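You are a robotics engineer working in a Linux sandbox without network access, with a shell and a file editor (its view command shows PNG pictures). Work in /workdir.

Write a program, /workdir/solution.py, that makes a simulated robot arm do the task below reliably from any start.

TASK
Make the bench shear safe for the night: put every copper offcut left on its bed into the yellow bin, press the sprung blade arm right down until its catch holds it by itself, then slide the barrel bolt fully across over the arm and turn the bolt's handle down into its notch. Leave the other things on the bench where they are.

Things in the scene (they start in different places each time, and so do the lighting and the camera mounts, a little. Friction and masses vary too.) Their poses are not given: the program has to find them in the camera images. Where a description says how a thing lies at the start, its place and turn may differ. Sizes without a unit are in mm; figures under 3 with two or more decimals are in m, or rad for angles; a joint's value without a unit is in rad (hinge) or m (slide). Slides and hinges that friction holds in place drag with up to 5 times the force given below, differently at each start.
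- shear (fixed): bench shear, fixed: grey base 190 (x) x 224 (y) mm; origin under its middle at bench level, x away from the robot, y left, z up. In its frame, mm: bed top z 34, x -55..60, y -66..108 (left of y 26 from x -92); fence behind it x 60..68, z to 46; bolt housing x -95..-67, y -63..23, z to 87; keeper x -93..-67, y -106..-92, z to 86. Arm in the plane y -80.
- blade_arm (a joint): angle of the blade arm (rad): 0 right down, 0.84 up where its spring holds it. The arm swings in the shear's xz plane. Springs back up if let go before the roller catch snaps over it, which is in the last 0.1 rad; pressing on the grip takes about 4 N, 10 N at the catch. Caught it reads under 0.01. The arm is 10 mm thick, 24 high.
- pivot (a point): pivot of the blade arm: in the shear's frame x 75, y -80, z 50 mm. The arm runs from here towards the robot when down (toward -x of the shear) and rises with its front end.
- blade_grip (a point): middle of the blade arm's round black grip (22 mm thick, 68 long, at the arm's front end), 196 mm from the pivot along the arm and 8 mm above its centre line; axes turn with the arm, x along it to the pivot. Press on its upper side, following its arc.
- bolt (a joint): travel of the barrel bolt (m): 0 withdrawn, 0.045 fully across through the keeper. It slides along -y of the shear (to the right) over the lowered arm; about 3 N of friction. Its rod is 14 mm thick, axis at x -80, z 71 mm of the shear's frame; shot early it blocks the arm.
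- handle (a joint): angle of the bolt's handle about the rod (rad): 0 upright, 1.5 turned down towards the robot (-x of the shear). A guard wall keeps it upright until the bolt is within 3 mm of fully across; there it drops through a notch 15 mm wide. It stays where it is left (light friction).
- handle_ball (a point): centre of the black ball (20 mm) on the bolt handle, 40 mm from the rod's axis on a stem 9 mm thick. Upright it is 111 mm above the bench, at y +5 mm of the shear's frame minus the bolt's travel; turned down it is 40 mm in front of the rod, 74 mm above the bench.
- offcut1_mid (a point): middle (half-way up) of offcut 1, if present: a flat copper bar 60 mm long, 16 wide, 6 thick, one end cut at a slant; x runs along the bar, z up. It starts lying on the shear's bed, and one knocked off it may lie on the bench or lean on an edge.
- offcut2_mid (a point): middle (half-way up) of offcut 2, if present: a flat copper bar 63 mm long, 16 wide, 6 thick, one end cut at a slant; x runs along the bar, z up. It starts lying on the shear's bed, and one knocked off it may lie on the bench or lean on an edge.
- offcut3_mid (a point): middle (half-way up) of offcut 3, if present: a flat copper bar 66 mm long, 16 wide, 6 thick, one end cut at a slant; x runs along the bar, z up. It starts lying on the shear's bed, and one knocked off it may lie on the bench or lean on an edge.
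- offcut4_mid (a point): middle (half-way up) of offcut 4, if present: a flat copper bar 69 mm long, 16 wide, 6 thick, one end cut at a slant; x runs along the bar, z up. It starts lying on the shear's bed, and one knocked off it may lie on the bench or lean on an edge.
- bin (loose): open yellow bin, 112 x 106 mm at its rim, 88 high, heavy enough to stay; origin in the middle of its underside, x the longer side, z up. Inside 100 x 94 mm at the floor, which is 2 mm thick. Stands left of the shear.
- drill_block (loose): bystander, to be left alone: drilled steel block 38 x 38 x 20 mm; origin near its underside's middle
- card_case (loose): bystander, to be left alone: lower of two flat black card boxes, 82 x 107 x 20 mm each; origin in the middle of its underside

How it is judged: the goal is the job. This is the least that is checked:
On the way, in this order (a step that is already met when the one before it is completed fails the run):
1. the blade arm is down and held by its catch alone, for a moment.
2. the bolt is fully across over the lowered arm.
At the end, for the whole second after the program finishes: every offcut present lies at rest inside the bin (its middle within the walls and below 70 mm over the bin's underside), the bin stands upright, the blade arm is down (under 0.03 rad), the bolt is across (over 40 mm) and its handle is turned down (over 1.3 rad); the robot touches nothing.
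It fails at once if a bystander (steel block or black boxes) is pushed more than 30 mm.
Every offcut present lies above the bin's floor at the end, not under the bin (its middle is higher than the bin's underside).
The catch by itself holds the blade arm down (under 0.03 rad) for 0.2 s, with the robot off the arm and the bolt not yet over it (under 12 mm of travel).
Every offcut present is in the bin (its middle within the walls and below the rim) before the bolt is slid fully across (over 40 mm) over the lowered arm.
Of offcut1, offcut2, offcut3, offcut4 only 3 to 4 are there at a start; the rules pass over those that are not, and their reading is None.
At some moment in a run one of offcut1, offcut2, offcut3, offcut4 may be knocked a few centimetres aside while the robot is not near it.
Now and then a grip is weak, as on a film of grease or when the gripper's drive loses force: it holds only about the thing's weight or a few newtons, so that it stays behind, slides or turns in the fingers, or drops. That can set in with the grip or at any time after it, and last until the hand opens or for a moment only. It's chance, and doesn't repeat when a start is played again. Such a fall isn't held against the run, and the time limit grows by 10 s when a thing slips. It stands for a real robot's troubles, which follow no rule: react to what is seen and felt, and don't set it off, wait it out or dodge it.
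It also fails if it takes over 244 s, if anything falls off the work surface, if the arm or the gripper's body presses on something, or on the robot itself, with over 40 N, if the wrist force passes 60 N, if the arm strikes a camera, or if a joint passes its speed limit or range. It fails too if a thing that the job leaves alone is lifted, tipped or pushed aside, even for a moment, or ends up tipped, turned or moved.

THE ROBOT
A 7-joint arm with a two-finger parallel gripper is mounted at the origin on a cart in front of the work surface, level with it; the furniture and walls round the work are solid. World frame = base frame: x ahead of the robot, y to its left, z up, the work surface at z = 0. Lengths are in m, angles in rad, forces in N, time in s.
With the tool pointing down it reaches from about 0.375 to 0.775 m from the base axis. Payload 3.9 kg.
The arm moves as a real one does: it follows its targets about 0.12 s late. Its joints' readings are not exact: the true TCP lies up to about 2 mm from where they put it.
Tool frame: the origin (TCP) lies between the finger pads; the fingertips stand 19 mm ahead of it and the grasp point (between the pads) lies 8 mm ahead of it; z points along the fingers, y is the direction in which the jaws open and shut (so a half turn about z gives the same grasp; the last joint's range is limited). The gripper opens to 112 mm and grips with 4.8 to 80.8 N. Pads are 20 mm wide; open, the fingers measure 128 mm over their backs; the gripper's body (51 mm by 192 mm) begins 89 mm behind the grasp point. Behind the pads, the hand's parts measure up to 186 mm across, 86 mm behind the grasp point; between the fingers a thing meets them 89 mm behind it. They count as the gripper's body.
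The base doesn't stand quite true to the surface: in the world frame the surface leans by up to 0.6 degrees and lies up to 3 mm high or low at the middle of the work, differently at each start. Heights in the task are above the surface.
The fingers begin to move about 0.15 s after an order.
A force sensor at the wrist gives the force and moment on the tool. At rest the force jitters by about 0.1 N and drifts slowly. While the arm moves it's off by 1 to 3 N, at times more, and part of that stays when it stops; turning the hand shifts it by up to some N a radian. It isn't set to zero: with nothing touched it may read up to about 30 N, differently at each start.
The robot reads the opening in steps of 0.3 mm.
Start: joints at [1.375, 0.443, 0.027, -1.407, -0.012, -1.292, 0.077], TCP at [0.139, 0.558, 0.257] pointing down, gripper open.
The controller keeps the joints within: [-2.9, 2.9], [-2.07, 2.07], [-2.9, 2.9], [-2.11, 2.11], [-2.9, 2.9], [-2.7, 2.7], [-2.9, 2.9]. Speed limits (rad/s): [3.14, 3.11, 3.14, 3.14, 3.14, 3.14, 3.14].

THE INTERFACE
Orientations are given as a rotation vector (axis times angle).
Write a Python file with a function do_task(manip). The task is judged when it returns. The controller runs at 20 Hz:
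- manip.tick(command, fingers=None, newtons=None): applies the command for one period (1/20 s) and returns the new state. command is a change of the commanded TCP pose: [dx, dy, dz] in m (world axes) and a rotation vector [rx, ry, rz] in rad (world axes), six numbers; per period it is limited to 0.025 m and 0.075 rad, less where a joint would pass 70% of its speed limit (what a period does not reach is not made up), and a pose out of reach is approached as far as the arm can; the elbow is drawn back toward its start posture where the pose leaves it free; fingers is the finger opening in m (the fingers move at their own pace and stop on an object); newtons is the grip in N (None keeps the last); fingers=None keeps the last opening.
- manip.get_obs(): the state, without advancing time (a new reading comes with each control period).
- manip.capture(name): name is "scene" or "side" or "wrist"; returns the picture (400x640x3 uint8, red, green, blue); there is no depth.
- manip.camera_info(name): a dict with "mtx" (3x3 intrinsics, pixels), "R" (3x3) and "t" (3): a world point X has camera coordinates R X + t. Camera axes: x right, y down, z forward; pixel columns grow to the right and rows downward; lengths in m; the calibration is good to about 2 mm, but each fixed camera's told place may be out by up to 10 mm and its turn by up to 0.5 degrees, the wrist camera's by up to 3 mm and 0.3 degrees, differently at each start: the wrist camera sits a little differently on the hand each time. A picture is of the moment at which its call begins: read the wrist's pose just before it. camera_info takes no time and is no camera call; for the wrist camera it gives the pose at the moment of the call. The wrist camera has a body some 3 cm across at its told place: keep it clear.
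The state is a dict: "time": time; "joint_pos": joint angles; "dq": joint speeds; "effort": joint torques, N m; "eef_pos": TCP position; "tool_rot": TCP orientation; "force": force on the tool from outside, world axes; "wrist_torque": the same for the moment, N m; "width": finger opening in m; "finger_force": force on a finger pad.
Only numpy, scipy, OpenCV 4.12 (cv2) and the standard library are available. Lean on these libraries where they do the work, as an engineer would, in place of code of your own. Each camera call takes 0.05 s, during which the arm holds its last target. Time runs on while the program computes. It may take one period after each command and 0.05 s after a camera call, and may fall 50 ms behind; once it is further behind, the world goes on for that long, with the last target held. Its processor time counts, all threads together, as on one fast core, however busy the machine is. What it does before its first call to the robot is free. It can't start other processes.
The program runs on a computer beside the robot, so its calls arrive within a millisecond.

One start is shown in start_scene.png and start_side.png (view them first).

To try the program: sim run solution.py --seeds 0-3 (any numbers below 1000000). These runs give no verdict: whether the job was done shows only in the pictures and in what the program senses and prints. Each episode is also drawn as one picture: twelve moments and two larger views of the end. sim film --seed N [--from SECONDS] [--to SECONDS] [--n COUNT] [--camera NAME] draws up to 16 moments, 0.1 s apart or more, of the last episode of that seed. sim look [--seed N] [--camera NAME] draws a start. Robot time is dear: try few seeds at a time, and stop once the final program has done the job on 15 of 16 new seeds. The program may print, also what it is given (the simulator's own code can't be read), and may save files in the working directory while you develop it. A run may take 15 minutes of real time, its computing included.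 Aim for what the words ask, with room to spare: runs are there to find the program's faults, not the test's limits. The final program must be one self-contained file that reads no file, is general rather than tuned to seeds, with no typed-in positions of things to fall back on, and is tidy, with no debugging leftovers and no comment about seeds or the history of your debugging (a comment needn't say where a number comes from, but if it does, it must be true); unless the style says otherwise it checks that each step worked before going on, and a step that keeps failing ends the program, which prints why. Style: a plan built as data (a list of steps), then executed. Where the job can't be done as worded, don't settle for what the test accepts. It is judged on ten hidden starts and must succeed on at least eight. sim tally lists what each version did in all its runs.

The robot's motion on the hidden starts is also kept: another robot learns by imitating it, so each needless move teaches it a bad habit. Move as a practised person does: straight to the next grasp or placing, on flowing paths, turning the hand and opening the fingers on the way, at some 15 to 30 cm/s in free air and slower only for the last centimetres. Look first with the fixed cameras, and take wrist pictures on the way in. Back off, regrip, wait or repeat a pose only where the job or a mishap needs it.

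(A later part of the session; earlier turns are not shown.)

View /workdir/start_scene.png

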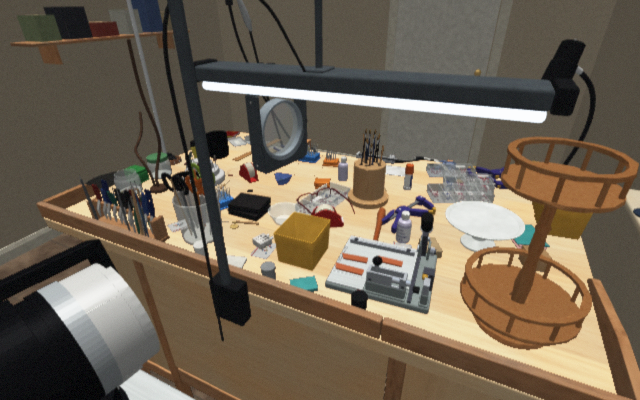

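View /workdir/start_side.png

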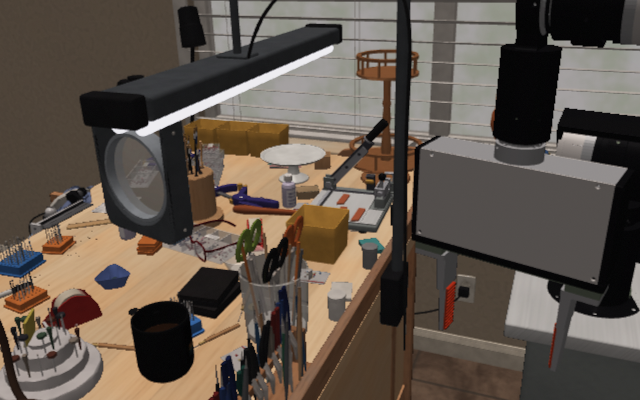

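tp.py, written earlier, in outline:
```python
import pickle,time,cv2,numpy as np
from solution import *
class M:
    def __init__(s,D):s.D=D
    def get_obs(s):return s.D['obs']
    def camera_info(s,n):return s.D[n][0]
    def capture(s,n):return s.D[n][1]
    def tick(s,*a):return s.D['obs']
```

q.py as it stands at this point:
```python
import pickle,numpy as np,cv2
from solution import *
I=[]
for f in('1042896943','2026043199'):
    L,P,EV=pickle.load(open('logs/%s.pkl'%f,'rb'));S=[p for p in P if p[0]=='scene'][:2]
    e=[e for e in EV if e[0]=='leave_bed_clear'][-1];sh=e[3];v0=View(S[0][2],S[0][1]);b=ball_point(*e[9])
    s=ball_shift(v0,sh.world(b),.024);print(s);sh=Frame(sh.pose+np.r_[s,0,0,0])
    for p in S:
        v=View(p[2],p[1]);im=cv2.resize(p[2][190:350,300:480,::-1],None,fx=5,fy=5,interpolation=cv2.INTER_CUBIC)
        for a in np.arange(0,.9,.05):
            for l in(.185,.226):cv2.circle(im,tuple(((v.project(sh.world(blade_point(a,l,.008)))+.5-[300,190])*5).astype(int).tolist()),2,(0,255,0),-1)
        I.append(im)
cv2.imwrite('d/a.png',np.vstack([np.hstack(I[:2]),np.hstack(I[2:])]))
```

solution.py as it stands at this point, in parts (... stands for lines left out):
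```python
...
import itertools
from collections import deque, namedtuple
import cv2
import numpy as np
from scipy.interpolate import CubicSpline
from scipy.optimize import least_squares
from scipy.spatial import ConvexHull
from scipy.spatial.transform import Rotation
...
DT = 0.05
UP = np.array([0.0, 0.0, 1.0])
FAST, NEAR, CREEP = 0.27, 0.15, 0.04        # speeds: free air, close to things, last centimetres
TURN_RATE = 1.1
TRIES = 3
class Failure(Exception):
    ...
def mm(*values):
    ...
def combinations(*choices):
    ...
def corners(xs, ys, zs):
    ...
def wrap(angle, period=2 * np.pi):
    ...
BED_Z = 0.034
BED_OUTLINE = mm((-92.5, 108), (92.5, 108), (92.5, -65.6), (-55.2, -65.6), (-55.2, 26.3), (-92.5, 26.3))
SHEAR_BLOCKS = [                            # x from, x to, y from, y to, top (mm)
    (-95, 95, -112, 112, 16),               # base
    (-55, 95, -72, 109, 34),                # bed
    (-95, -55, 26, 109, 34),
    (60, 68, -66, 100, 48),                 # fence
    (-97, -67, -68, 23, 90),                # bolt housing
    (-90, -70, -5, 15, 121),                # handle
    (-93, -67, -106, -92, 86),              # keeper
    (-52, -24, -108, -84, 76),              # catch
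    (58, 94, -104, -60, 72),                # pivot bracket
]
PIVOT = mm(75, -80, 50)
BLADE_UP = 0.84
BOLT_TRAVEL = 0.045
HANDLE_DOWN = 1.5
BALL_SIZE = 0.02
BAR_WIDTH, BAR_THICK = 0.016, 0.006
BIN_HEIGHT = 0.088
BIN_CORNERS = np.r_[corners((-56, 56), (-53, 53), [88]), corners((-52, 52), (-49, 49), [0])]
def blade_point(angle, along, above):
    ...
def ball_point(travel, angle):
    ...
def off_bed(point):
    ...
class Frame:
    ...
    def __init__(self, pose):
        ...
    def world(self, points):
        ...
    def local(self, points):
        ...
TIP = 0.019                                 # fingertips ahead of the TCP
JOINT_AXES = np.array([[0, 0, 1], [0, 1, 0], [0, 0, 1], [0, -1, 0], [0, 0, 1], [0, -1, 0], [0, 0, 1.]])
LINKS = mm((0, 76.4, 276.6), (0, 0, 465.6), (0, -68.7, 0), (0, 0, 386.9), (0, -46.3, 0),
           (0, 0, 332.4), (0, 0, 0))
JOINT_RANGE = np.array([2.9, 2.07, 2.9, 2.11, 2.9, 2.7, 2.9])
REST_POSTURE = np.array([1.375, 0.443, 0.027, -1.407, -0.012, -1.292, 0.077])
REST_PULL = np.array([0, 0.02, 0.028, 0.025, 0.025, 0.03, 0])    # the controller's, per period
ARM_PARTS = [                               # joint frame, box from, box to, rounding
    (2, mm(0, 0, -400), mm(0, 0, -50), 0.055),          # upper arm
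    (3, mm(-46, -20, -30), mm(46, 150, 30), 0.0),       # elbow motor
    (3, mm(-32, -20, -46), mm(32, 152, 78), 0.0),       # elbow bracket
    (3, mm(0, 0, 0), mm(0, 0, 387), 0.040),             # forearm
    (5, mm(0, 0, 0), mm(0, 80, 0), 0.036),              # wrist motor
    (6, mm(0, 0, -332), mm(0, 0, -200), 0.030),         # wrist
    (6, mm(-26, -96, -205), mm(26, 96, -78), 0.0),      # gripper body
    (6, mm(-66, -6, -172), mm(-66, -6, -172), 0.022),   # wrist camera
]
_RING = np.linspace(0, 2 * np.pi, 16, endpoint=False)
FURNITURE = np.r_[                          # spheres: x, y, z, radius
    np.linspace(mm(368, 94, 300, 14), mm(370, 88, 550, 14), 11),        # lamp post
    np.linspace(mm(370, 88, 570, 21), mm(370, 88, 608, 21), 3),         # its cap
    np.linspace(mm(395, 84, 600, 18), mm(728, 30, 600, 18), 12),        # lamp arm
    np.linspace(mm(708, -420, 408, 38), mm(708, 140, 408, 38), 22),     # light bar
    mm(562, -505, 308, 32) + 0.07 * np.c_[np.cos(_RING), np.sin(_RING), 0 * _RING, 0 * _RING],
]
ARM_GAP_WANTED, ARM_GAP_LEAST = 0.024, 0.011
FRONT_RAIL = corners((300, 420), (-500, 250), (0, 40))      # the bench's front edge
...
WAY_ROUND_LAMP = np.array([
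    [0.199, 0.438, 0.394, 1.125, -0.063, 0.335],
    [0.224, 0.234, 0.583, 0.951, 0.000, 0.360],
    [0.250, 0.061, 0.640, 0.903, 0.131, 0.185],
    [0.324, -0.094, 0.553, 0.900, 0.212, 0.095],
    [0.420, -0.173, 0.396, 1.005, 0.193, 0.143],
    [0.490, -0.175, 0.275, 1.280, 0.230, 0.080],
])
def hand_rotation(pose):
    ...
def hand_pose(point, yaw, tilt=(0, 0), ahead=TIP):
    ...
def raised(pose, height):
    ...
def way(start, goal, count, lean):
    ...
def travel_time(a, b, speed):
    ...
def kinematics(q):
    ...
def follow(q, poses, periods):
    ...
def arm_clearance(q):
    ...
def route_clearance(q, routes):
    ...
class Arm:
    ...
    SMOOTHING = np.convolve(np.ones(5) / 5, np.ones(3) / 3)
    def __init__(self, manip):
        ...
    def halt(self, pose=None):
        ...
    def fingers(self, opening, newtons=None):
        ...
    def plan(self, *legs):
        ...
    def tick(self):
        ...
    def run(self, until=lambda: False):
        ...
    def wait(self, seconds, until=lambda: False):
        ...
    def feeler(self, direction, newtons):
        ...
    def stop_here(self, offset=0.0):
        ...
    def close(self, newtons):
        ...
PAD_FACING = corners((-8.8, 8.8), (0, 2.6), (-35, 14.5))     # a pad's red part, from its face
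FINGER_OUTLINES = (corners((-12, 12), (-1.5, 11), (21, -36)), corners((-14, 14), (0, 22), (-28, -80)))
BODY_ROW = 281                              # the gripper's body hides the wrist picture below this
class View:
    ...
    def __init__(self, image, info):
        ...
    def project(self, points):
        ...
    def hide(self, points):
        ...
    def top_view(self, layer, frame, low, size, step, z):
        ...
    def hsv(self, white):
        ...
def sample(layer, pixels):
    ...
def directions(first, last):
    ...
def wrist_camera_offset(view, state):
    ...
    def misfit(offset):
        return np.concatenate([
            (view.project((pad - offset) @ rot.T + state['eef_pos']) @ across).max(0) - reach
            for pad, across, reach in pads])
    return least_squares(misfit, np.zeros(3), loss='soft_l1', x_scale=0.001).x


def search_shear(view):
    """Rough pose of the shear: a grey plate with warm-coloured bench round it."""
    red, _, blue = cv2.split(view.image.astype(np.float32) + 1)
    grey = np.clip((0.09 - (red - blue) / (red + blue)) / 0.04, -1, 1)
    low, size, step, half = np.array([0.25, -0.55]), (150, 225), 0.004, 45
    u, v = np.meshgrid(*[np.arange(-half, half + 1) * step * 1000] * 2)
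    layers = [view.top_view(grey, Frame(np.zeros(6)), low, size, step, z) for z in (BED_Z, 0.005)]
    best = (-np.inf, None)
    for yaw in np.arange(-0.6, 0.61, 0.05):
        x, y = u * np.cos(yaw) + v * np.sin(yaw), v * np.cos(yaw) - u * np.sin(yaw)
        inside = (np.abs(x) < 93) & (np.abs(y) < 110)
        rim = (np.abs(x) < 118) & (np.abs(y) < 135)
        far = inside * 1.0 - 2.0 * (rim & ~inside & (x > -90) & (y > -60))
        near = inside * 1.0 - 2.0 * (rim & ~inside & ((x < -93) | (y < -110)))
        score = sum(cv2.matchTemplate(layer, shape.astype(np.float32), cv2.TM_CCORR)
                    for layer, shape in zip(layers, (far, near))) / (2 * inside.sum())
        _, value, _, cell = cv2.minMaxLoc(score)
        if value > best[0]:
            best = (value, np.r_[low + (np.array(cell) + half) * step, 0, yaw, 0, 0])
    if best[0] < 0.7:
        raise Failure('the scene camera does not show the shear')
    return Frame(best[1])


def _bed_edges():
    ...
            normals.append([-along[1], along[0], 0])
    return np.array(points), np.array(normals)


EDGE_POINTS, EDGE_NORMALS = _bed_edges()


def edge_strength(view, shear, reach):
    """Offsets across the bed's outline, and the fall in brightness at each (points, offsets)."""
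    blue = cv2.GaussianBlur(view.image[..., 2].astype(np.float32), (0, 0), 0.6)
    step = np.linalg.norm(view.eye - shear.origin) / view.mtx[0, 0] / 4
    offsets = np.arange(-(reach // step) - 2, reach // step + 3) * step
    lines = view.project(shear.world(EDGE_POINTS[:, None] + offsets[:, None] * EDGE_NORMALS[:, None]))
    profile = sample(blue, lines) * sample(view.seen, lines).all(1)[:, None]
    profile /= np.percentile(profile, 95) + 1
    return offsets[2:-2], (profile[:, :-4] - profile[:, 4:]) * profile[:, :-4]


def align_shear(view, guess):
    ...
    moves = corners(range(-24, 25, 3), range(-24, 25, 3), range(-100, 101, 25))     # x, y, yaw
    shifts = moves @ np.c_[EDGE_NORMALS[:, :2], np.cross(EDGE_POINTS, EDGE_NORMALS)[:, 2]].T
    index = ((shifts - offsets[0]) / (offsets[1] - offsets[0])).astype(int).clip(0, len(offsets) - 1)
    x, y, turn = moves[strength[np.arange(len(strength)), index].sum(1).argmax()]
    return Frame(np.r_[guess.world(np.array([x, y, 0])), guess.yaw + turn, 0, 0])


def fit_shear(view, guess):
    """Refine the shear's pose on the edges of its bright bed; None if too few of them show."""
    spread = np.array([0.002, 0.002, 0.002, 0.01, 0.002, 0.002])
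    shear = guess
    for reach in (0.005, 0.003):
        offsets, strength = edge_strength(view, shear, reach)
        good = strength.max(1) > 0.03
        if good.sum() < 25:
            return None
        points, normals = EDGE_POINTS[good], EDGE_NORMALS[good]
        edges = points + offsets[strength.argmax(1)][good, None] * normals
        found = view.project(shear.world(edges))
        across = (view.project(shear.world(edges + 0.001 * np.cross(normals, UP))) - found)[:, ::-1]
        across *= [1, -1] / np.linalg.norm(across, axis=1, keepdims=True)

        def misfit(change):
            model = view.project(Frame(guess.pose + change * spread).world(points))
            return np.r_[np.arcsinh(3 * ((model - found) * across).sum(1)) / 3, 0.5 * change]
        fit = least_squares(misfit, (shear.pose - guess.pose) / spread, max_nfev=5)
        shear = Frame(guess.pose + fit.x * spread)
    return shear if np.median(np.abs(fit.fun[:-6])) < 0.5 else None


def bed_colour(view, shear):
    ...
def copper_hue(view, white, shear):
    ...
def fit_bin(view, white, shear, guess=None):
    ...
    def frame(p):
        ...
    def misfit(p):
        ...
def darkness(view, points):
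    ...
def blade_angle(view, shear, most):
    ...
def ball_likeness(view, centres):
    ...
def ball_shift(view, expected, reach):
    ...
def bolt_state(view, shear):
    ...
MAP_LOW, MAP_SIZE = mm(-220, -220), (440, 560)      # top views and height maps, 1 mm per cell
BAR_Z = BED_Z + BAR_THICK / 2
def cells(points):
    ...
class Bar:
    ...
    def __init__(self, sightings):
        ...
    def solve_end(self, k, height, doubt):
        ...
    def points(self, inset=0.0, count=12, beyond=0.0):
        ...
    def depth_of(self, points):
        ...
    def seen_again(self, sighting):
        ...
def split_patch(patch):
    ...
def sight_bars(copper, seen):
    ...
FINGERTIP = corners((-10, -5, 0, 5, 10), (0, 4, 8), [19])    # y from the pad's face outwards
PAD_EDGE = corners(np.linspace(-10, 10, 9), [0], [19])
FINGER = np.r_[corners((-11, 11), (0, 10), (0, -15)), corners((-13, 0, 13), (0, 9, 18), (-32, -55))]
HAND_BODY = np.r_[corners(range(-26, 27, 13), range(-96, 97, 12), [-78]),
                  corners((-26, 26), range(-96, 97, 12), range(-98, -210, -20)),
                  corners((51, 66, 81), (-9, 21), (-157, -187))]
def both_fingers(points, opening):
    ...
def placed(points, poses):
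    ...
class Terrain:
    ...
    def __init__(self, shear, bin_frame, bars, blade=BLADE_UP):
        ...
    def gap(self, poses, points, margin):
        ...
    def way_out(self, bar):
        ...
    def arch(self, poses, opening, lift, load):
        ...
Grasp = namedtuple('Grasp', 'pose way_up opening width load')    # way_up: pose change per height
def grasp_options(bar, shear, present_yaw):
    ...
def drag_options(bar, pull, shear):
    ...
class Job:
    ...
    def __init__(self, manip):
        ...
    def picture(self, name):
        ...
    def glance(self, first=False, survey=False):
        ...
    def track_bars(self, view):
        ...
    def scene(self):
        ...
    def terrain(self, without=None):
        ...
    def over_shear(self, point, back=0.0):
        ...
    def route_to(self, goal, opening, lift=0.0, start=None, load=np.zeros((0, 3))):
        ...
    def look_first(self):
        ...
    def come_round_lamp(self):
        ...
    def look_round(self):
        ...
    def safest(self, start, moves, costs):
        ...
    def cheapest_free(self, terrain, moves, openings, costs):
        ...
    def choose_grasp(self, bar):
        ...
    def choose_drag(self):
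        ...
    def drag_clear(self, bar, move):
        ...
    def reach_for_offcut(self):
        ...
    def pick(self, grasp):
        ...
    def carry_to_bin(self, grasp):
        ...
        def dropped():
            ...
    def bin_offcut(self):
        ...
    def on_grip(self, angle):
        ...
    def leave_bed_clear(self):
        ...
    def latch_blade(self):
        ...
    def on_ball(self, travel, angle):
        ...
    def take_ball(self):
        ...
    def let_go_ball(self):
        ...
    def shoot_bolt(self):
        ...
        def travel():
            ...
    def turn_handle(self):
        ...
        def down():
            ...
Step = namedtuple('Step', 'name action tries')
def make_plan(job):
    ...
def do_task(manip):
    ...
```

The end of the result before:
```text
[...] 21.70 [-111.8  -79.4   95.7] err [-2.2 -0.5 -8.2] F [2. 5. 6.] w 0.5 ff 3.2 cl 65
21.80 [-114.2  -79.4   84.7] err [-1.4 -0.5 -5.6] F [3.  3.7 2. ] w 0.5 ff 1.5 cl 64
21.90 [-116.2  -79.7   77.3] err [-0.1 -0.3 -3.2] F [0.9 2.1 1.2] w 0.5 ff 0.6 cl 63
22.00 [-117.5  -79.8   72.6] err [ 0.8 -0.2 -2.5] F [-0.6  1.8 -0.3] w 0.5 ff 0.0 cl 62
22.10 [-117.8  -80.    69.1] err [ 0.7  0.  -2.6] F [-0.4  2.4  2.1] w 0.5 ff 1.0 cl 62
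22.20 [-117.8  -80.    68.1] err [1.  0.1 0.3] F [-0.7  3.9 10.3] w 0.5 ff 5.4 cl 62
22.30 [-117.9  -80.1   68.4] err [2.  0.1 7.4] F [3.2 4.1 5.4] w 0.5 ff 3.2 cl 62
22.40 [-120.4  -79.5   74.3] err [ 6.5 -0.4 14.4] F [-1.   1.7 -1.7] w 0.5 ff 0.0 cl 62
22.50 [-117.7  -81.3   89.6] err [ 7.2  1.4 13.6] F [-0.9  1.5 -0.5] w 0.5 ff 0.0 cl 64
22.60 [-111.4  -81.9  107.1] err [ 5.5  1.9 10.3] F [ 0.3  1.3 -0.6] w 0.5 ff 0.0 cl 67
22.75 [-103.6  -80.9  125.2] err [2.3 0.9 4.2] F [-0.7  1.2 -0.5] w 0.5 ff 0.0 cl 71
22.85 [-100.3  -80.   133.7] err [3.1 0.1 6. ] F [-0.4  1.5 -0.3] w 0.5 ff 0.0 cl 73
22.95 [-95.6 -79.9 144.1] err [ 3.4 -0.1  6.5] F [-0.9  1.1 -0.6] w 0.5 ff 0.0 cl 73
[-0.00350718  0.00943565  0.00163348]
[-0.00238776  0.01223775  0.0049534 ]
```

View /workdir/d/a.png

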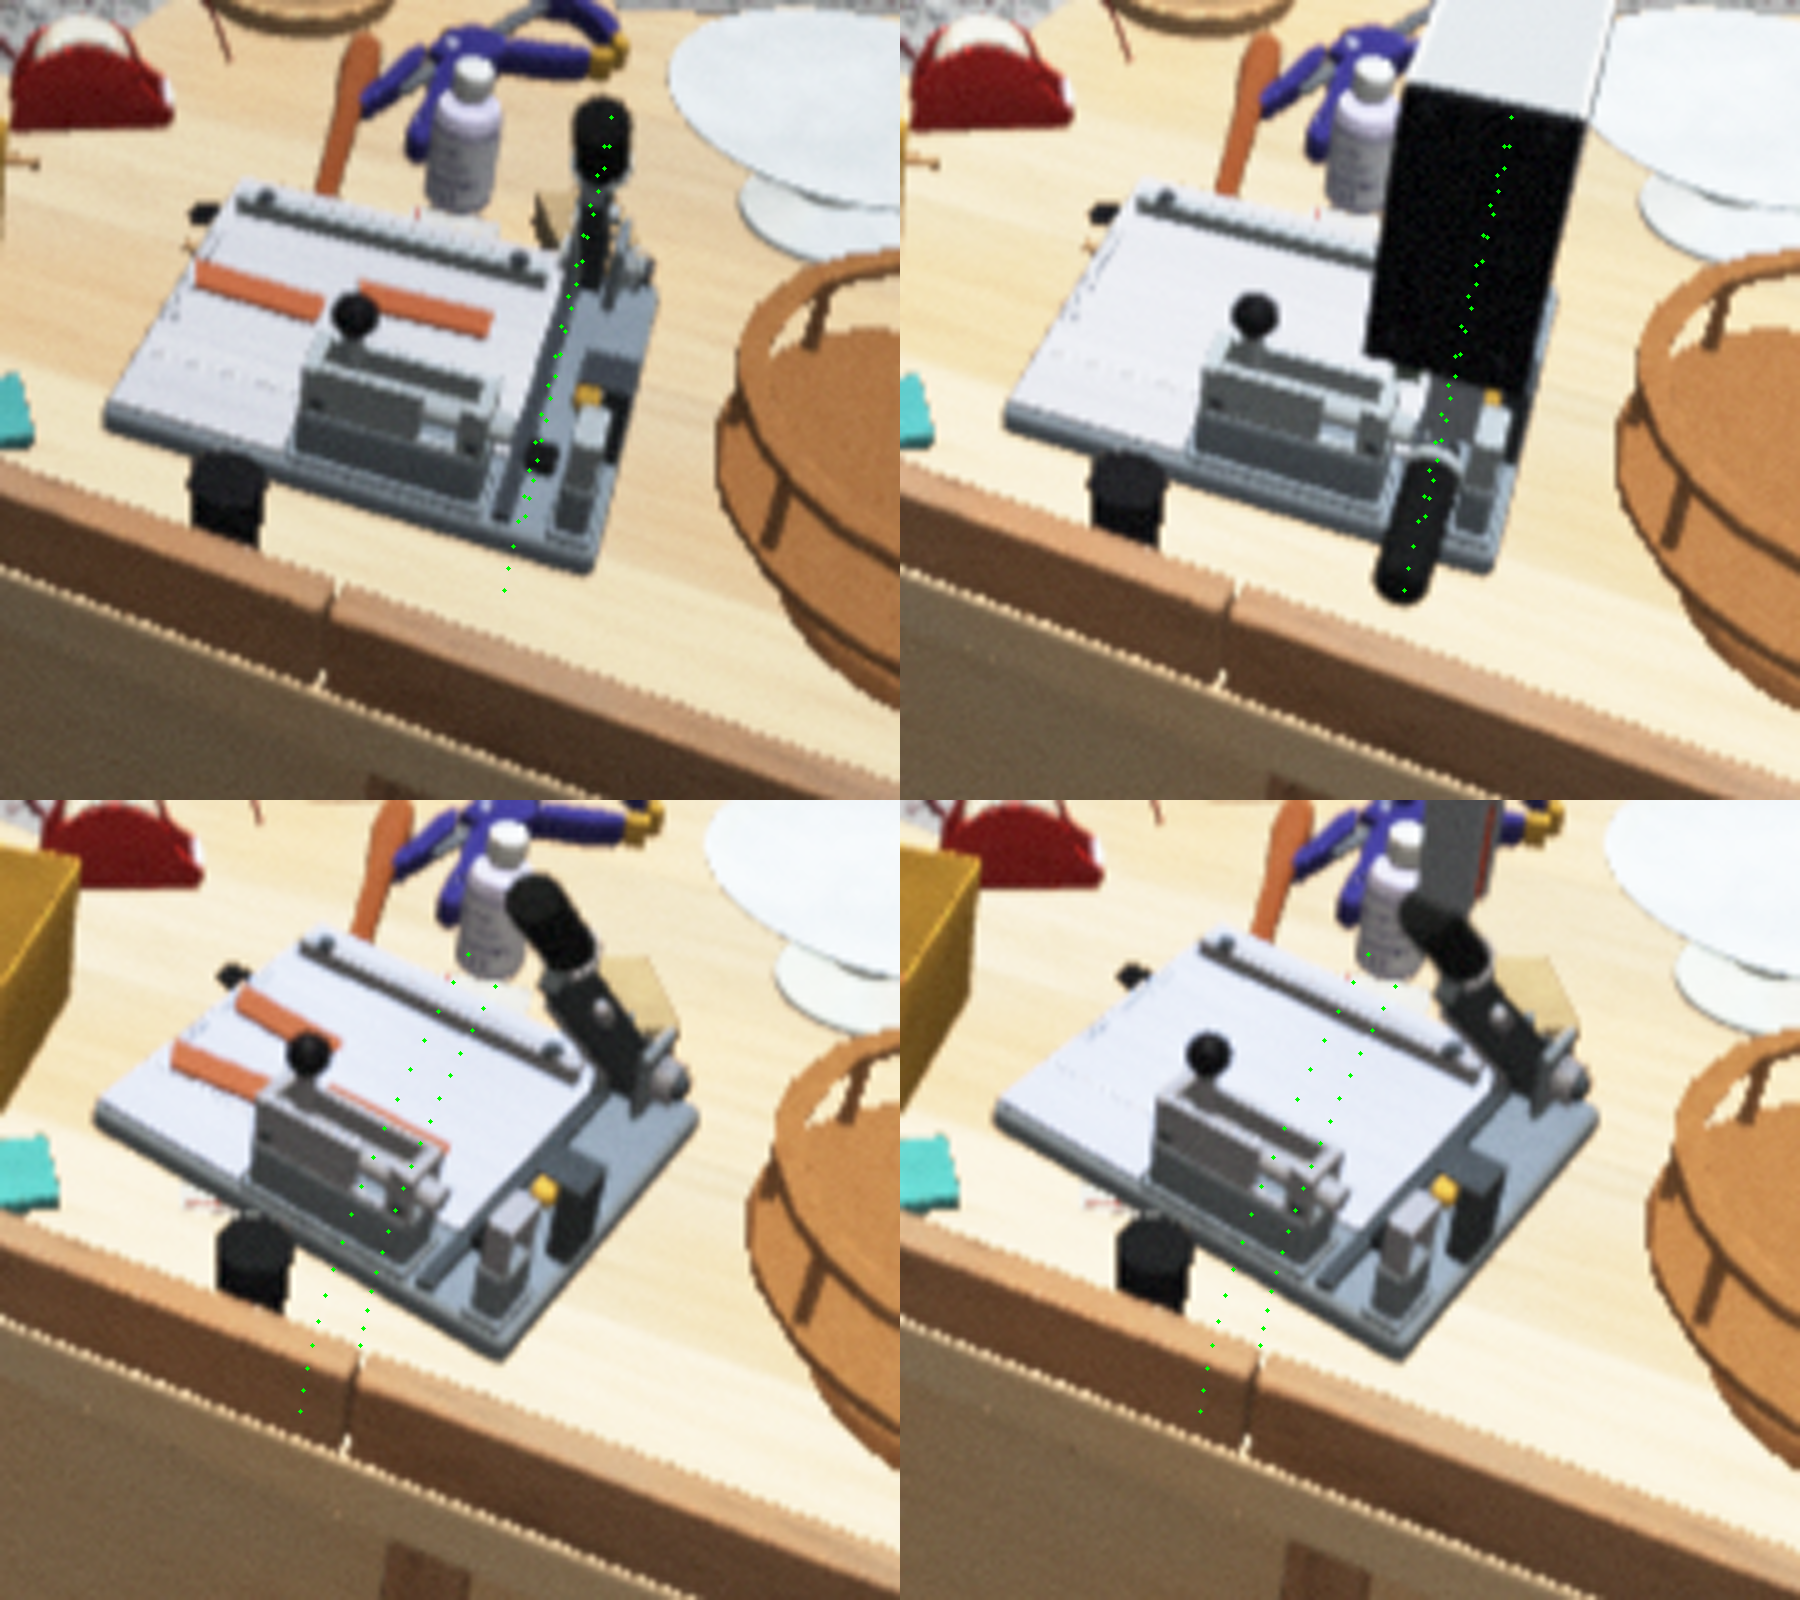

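```bash
cd /workdir && cat > q.py <<'EOF'
import pickle,numpy as np,cv2
from solution import *
from tp import draw
np.set_printoptions(precision=1,suppress=True,legacy='1.25')
L,P,EV=pickle.load(open('logs/2026043199.pkl','rb'))
print(EV[0][3].pose*1000,EV[0][6]*1000)
v=View(P[1][2],P[1][1]);a=draw(v,EV[0][3],EV[0][4])[550:1050,750:1450]
w=View(P[2][2],P[2][1]);w.eye=w.eye+Rotation.from_rotvec(P[2][3]['tool_rot']).apply(EV[0][6])
b=draw(w,EV[0][3],EV[0][4])[200:700,1150:1850];c=draw(w,EV[1][3],EV[1][4])[200:700,1150:1850]
cv2.imwrite('d/a.png',np.hstack([a,b,c]))
EOF
python3 q.py
```

View /workdir/d/a.png

```text
[ 546. -194.    0.  -50.    0.    0.] [ 1.4  0.6 -0.1]
```

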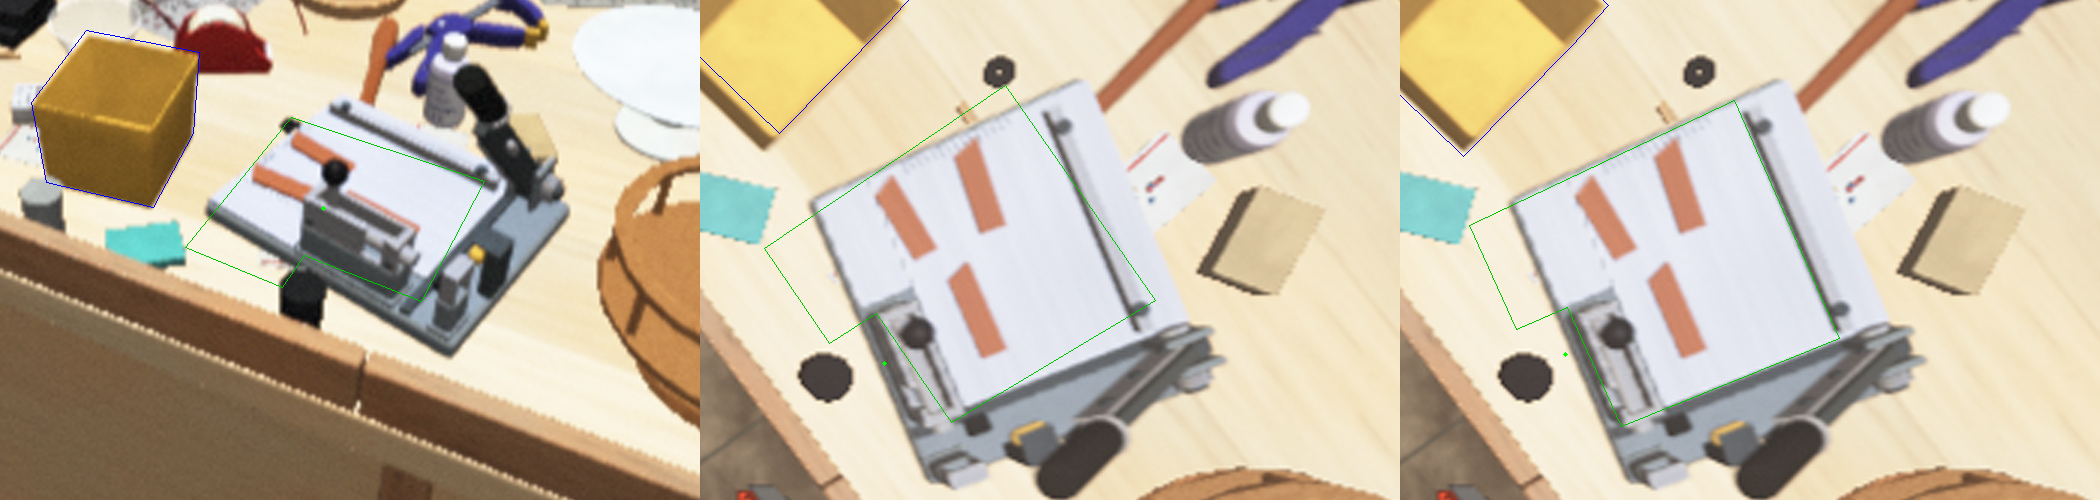

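```bash
cd /workdir && cat > q.py <<'EOF'
import pickle,numpy as np,cv2,glob
import solution;solution.Grasp=type('G',(tuple,),{'__new__':lambda c,*a:tuple.__new__(c,a)})
from solution import *
np.set_printoptions(precision=3,suppress=True,legacy='1.25',linewidth=200)
D=[]
for f in sorted(glob.glob('logs/*.pkl')):
    L,P,EV=pickle.load(open(f,'rb'));G=[e for e in EV if e[0]=='glance']
    t=G[1][3].pose.copy()
    if '2026043199' in f:t[:2]+=G[1][3].rot[:2,0]*.0335
    D.append(dict(f=f,scene=P[1],wrist=P[2],wrist2=P[3],off=EV[0][6],true=t,scenes=[p for p in P if p[0]=='scene'],EV=[(e[0],e[1],e[2],e[3].pose,e[9],e[10]) for e in EV]))
    r=[]
    for p in P[1:3]:
        v=View(p[2],p[1]);red,_,blue=cv2.split(v.image.astype(np.float32)+1);w=(red-blue)/(red+blue)
        tv=v.top_view(w,Frame(np.zeros(6)),np.array([.44,-.4]),(70,110),.004,BED_Z)
        bed=sample(w,v.project(Frame(t).world(corners(range(25,55,5),range(-50,100,5),[34])))[None])
        r+=[np.percentile(tv,[5,15,50,65,80]),np.median(bed).round(3)]
    print(f[5:10],t[[0,1,3]],*r)
pickle.dump(D,open('d/D.pkl','wb'))
EOF
python3 q.py
```

```text
10049 [ 0.555 -0.218  0.048] [-0.052 -0.027  0.132  0.166  0.212] -0.021 [-0.013 -0.004  0.089  0.112  0.14 ] -0.001
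10428 [ 0.57  -0.212  0.057] [-0.084 -0.042  0.118  0.151  0.206] -0.024 [-0.049 -0.003  0.067  0.09   0.12 ] -0.002
17790 [ 0.57  -0.219 -0.175] [-0.009  0.002  0.163  0.192  0.233] 0.037 [-0.031 -0.016  0.117  0.141  0.171] -0.013
17843 [ 0.563 -0.182  0.241] [-0.042 -0.005  0.165  0.199  0.24 ] 0.017 [-0.013 -0.009  0.101  0.122  0.147] -0.008
20089 [ 0.561 -0.182  0.154] [-0.047 -0.022  0.089  0.117  0.168] -0.02 [-0.086 -0.029  0.078  0.098  0.126] -0.028
20260 [ 0.57  -0.202 -0.232] [-0.078 -0.035  0.061  0.092  0.18 ] -0.033 [-0.031 -0.024  0.073  0.093  0.12 ] -0.025
22068 [ 0.571 -0.215  0.15 ] [-0.093 -0.052  0.107  0.142  0.215] -0.025 [-0.026 -0.003  0.068  0.09   0.118] -0.003
24254 [ 0.564 -0.186 -0.133] [-0.052 -0.034  0.116  0.147  0.19 ] -0.033 [-0.043 -0.013  0.069  0.092  0.118] -0.011
27028 [ 0.57  -0.187 -0.119] [-0.088 -0.056  0.141  0.169  0.21 ] -0.05 [-0.028 -0.01   0.075  0.094  0.121] -0.009
34593 [ 0.56  -0.217 -0.209] [-0.068 -0.028  0.136  0.173  0.385] -0.019 [-0.053 -0.018  0.085  0.111  0.141] -0.017
37185 [ 0.563 -0.213 -0.057] [-0.048 -0.032  0.136  0.157  0.194] -0.003 [-0.05  -0.011  0.064  0.087  0.115] -0.008
39063 [ 0.557 -0.183 -0.16 ] [-0.064 -0.042  0.097  0.13   0.372] -0.016 [-0.036 -0.01   0.095  0.117  0.146] -0.009
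40440 [ 0.559 -0.207 -0.239] [-0.074 -0.025  0.177  0.209  0.281] -0.007 [-0.045 -0.007  0.097  0.123  0.147] -0.005
40514 [ 0.568 -0.19  -0.108] [-0.103 -0.064  0.086  0.118  0.236] -0.061 [-0.079 -0.028  0.05   0.071  0.101] -0.027
40932 [ 0.57  -0.204 -0.208] [-0.06  -0.027  0.1    0.129  0.165] -0.021 [-0.03  -0.006  0.071  0.09   0.116] -0.005
87704 [ 0.564 -0.216 -0.243] [-0.03  -0.011  0.119  0.153  0.352] -0.001 [-0.034 -0.004  0.116  0.142  0.182] 0.002
```

```bash
cd /workdir && cat > e20.py <<'EOF'
exec(open('ed.py').read())
between("def search_shear(","    u, v = np.meshgrid(*[np.arange(-half",'''def greyness(view, bench):
    """A layer that is 1 where the picture is steel grey and -1 where it is as warm as the wood.

    The levels are taken from the world points `bench`, so that the lighting does not matter.
    """
    red, _, blue = cv2.split(view.image.astype(np.float32) + 1)
    warmth = (red - blue) / (red + blue)
    steel, wood = np.percentile(sample(warmth, view.project(bench)[None]), [8, 50])
    return np.clip(4 * (0.5 - (warmth - steel) / (wood - steel)), -1, 1).astype(np.float32)


def search_shear(view):
    """Rough pose of the shear: a grey plate with warm-coloured bench round it."""
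    grey = greyness(view, corners(range(440, 760, 8), range(-400, 200, 8), [20]))
    low, size, step, half = np.array([0.25, -0.55]), (150, 225), 0.004, 45
''')
between("def edge_strength(","def fit_shear",'''def edge_profiles(view, layer, shear, reach):
    """Offsets across the bed's outline, and a layer's values at them (points, offsets)."""
    step = np.linalg.norm(view.eye - shear.origin) / view.mtx[0, 0] / 4
    offsets = np.arange(-(reach // step) - 2, reach // step + 3) * step
    lines = view.project(shear.world(EDGE_POINTS[:, None] + offsets[:, None] * EDGE_NORMALS[:, None]))
    return offsets, sample(layer, lines) * sample(view.seen, lines).all(1)[:, None]


def edge_strength(view, shear, reach):
    """Offsets across the bed's outline, and the fall in brightness at each (points, offsets)."""
    blue = cv2.GaussianBlur(view.image[..., 2].astype(np.float32), (0, 0), 0.6)
    offsets, profile = edge_profiles(view, blue, shear, reach)
    profile /= np.percentile(profile, 95) + 1
    return offsets[2:-2], (profile[:, :-4] - profile[:, 4:]) * profile[:, :-4]


def align_shear(view, guess):
    """The pose near a guess at which the bed's outline has most edge, and grey inside it only."""
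    offsets, strength = edge_strength(view, guess, 0.06)
    grey = greyness(view, guess.world(corners(range(-130, 171, 6), range(-170, 171, 6), [20])))
    grey = cv2.blur(edge_profiles(view, grey, guess, 0.06)[1][:, 2:-2], (31, 1))
    merit = (cv2.dilate(strength.clip(0, 0.08), np.ones((1, 7)))
             + 0.03 * (np.roll(grey, 16, 1) - np.roll(grey, -16, 1)))
    moves = corners(range(-36, 37, 3), range(-36, 37, 3), range(-150, 151, 25))     # x, y, yaw
    shifts = moves @ np.c_[EDGE_NORMALS[:, :2], np.cross(EDGE_POINTS, EDGE_NORMALS)[:, 2]].T
    index = ((shifts - offsets[0]) / (offsets[1] - offsets[0])).astype(int).clip(0, len(offsets) - 1)
    x, y, turn = moves[merit[np.arange(len(merit)), index].sum(1).argmax()]
    return Frame(np.r_[guess.world(np.array([x, y, 0])), guess.yaw + turn, 0, 0])


''')
save()
EOF
cp solution.py v6.py; python3 e20.py; cat > ts.py <<'EOF'
import pickle,numpy as np,time,sys,importlib
S=importlib.import_module(sys.argv[1]);from solution import *
np.set_printoptions(precision=0,suppress=True,legacy='1.25',linewidth=200)
D=pickle.load(open('d/D.pkl','rb'));r=np.random.default_rng(0)
G=[(1,1,1),(1.15,)*3,(1.3,)*3,(.6,)*3,(1.1,1,.88),(.9,1,1.12),(1.1,1.15,1.25)]
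def V(p,g):return View((p[2]*np.array(g)).clip(0,255).astype(np.uint8),p[1])
E=np.zeros((len(G),len(D),3));B=np.zeros(len(G));T=[];B2=B.copy()
for i,g in enumerate(G):
  for k,d in enumerate(D):
    try:s=S.search_shear(V(d['scene'],g));E[i,k]=(s.pose-d['true'])[[0,1,3]]*1000
    except S.Failure:E[i,k]=999;s=None
    w=V(d['wrist'],g);w.eye=w.eye+Rotation.from_rotvec(d['wrist'][3]['tool_rot']).apply(d['off'])
    for n in range(5):
        q=s if n==0 else Frame(d['true']*[1,1,0,1,0,0]+r.uniform(-1,1,6)*[.03,.03,0,.14,0,0])
        if q is None:continue
        t=time.process_time();a=S.align_shear(w,q);T.append(time.process_time()-t);f=S.fit_shear(w,a)
        bad=f is None or (np.abs(f.pose-d['true'])[[0,1,3]]>[.004,.004,.035]).any()
        (B2 if n else B)[i]+=bad
  print(g,'scene err med',np.median(E[i],0),'max',np.abs(E[i]).max(0),'bad chain',B[i],'bad perturbed',B2[i],'/64')
print(np.median(T)*1000)
EOF
export OMP_NUM_THREADS=1 OPENBLAS_NUM_THREADS=1; python3 ts.py v6; python3 ts.py solution
```

```text
(1, 1, 1) scene err med [7. 0. 8.] max [ 26.  10. 182.] bad chain 1.0 bad perturbed 6.0 /64
(1.15, 1.15, 1.15) scene err med [-14.   2.  22.] max [ 40.  76. 232.] bad chain 7.0 bad perturbed 19.0 /64
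(1.3, 1.3, 1.3) scene err med [-23. -36.  23.] max [ 36.  76. 243.] bad chain 14.0 bad perturbed 27.0 /64
(0.6, 0.6, 0.6) scene err med [7. 0. 8.] max [ 26.  10. 182.] bad chain 1.0 bad perturbed 10.0 /64
(1.1, 1, 0.88) scene err med [999. 999. 999.] max [999. 999. 999.] bad chain 0.0 bad perturbed 13.0 /64
(0.9, 1, 1.12) scene err med [-31. -43.  76.] max [ 46.  76. 250.] bad chain 16.0 bad perturbed 23.0 /64
(1.1, 1.15, 1.25) scene err med [-24.  -3.  26.] max [ 38.  76. 243.] bad chain 14.0 bad perturbed 31.0 /64
7.282997999999985
(1, 1, 1) scene err med [ 6. -0.  8.] max [23. 10. 59.] bad chain 0.0 bad perturbed 0.0 /64
(1.15, 1.15, 1.15) scene err med [7. 0. 8.] max [999. 999. 999.] bad chain 2.0 bad perturbed 14.0 /64
(1.3, 1.3, 1.3) scene err med [21.  8. 29.] max [999. 999. 999.] bad chain 3.0 bad perturbed 36.0 /64
(0.6, 0.6, 0.6) scene err med [ 6. -0.  8.] max [23. 10. 59.] bad chain 0.0 bad perturbed 0.0 /64
(1.1, 1, 0.88) scene err med [ 6. -0.  8.] max [23. 10. 59.] bad chain 0.0 bad perturbed 0.0 /64
(0.9, 1, 1.12) scene err med [ 6. -0.  8.] max [23. 10. 59.] bad chain 0.0 bad perturbed 6.0 /64
(1.1, 1.15, 1.25) scene err med [ 7.  5. 22.] max [999. 999. 999.] bad chain 9.0 bad perturbed 42.0 /64
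28.14621000000095
/workdir/solution.py:381: RuntimeWarning: divide by zero encountered in divide
  return np.clip(4 * (0.5 - (warmth - steel) / (wood - steel)), -1, 1).astype(np.float32)
/workdir/solution.py:381: RuntimeWarning: invalid value encountered in divide
  return np.clip(4 * (0.5 - (warmth - steel) / (wood - steel)), -1, 1).astype(np.float32)
```

```bash
cd /workdir && cat > e21.py <<'EOF'
exec(open('ed.py').read())
rep("(wood - steel)), -1, 1).astype(np.float32)\n",'''max(wood - steel, 0.04)), -1, 1).astype(np.float32)


def black_spots(view):
    """A layer that is 1 on small black things with a light ground round them, and 0 elsewhere."""
    light = view.image.max(2).astype(np.float32)
    return np.clip(2 * (1 - cv2.blur(light, (5, 5)) / (cv2.blur(light, (25, 25)) + 20)) - 0.4, 0, 1)


def on_black_parts(view, spots, places, yaws):
    """How well the bolt's ball and the raised grip fall on black spots, per pose of the shear."""
    parts = np.array([ball_point(0.002, 0), blade_point(BLADE_UP, 0.205, 0.008)])
    turns = Rotation.from_rotvec(np.outer(yaws, UP)).as_matrix()
    return sample(spots, view.project(places[:, None] + parts @ turns.transpose(0, 2, 1))).mean(1)
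''')
rep('"""Rough pose of the shear: a grey plate with warm-coloured bench round it."""','"""Rough pose of the shear: a grey plate with two black parts and warm-coloured bench round it."""')
between("    best = (-np.inf, None)\n    for yaw in np.arange(-0.6","    if best[0] < 0.7",'''    rows, columns = combinations(range(half, size[1] - half), range(half, size[0] - half))
    places = np.c_[low + step * np.c_[columns, rows], 0 * rows]
    spots, best = black_spots(view), (-np.inf, None)
    for yaw in np.arange(-0.5, 0.51, 0.05):
        x, y = u * np.cos(yaw) + v * np.sin(yaw), v * np.cos(yaw) - u * np.sin(yaw)
        inside = (np.abs(x) < 93) & (np.abs(y) < 110)
        rim = (np.abs(x) < 118) & (np.abs(y) < 135)
        far = inside * 1.0 - 2.0 * (rim & ~inside & (x > -90) & (y > -60))
        near = inside * 1.0 - 2.0 * (rim & ~inside & ((x < -93) | (y < -110)))
        score = sum(cv2.matchTemplate(layer, shape.astype(np.float32), cv2.TM_CCORR)
                    for layer, shape in zip(layers, (far, near))).ravel() / (2 * inside.sum())
        score += 0.6 * on_black_parts(view, spots, places, yaw)
        if score.max() > best[0]:
            best = (score.max(), np.r_[places[score.argmax()], yaw, 0, 0])
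''')
between("def edge_profiles(","def fit_shear",'''def edge_strength(view, shear, reach):
    """Offsets across the bed's outline, and the fall in brightness at each (points, offsets)."""
    blue = cv2.GaussianBlur(view.image[..., 2].astype(np.float32), (0, 0), 0.6)
    step = np.linalg.norm(view.eye - shear.origin) / view.mtx[0, 0] / 4
    offsets = np.arange(-(reach // step) - 2, reach // step + 3) * step
    lines = view.project(shear.world(EDGE_POINTS[:, None] + offsets[:, None] * EDGE_NORMALS[:, None]))
    profile = sample(blue, lines) * sample(view.seen, lines).all(1)[:, None]
    profile /= np.percentile(profile, 95) + 1
    return offsets[2:-2], (profile[:, :-4] - profile[:, 4:]) * profile[:, :-4]


def align_shear(view, guess):
    """The pose near a guess that best meets the edges of the bed and the shear's black parts."""
    offsets, strength = edge_strength(view, guess, 0.055)
    strength = cv2.dilate(strength.clip(0, 0.08), np.ones((1, 7)))
    moves = corners(range(-36, 37, 3), range(-30, 31, 3), range(-125, 126, 25))     # x, y, yaw
    shifts = moves @ np.c_[EDGE_NORMALS[:, :2], np.cross(EDGE_POINTS, EDGE_NORMALS)[:, 2]].T
    index = ((shifts - offsets[0]) / (offsets[1] - offsets[0])).astype(int).clip(0, len(offsets) - 1)
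    places, yaws = guess.world(moves * [1, 1, 0]), guess.yaw + moves[:, 2]
    best = np.argmax(strength[np.arange(len(strength)), index].mean(1) / 0.08
                     + 0.7 * on_black_parts(view, black_spots(view), places, yaws))
    return Frame(np.r_[places[best], yaws[best], 0, 0])


''')
save()
EOF
python3 e21.py; export OMP_NUM_THREADS=1 OPENBLAS_NUM_THREADS=1; sed -i 's/G=\[(1,1,1),/G=[(1,1,1),(1.07,)*3,/' ts.py; python3 ts.py solution; ls; cat grab.py 2>/dev/null | head
```

```text
(1, 1, 1) scene err med [4. 1. 1.] max [19.  7. 39.] bad chain 0.0 bad perturbed 0.0 /64
(1.07, 1.07, 1.07) scene err med [4. 1. 1.] max [19.  7. 39.] bad chain 0.0 bad perturbed 0.0 /64
(1.15, 1.15, 1.15) scene err med [3. 1. 1.] max [19.  7. 59.] bad chain 0.0 bad perturbed 0.0 /64
(1.3, 1.3, 1.3) scene err med [ -1.  -1. -14.] max [19.  7. 59.] bad chain 0.0 bad perturbed 0.0 /64
(0.6, 0.6, 0.6) scene err med [4. 1. 5.] max [19.  7. 39.] bad chain 0.0 bad perturbed 0.0 /64
(1.1, 1, 0.88) scene err med [3. 1. 1.] max [19.  7. 39.] bad chain 0.0 bad perturbed 0.0 /64
(0.9, 1, 1.12) scene err med [4. 1. 1.] max [19.  7. 39.] bad chain 0.0 bad perturbed 0.0 /64
(1.1, 1.15, 1.25) scene err med [ 0. -0.  1.] max [19.  8. 59.] bad chain 0.0 bad perturbed 0.0 /64
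35.67716299999901
an.py
arm.py
c2.py
c3.py
clear.py
d
dbg.py
dbg2.py
dev.py
dev2.py
dev3.py
e1.py
e10.py
e11.py
e12.py
e13.py
e14.py
e15.py
e16.py
e17.py
e18.py
e19.py
e2.py
e20.py
e21.py
e3.py
e4.py
e5.py
e6.py
e7.py
e8.py
e9.py
ed.py
fitc.py
g2.py
grab.py
kin.py
logs
mc.py
mont.py
opt.py
ov.py
pics
probe.py
probe2.py
q.py
rp.py
scen.py
solution.py
st
start_scene.png
start_side.png
t2.py
t3.py
t4.py
t5.py
t6.py
t7.py
t8.py
tp.py
tri.py
ts.py
v4.py
v5.py
v6.py
import pickle,zlib
def do_task(m):
    D={'obs':m.get_obs()}
    for n in ['scene','wrist']: D[n]=(m.camera_info(n),m.capture(n))
    k=zlib.crc32(D['scene'][0]['t'].tobytes()); print(k)
    pickle.dump(D,open('st/%d.pkl'%k,'wb'))
```

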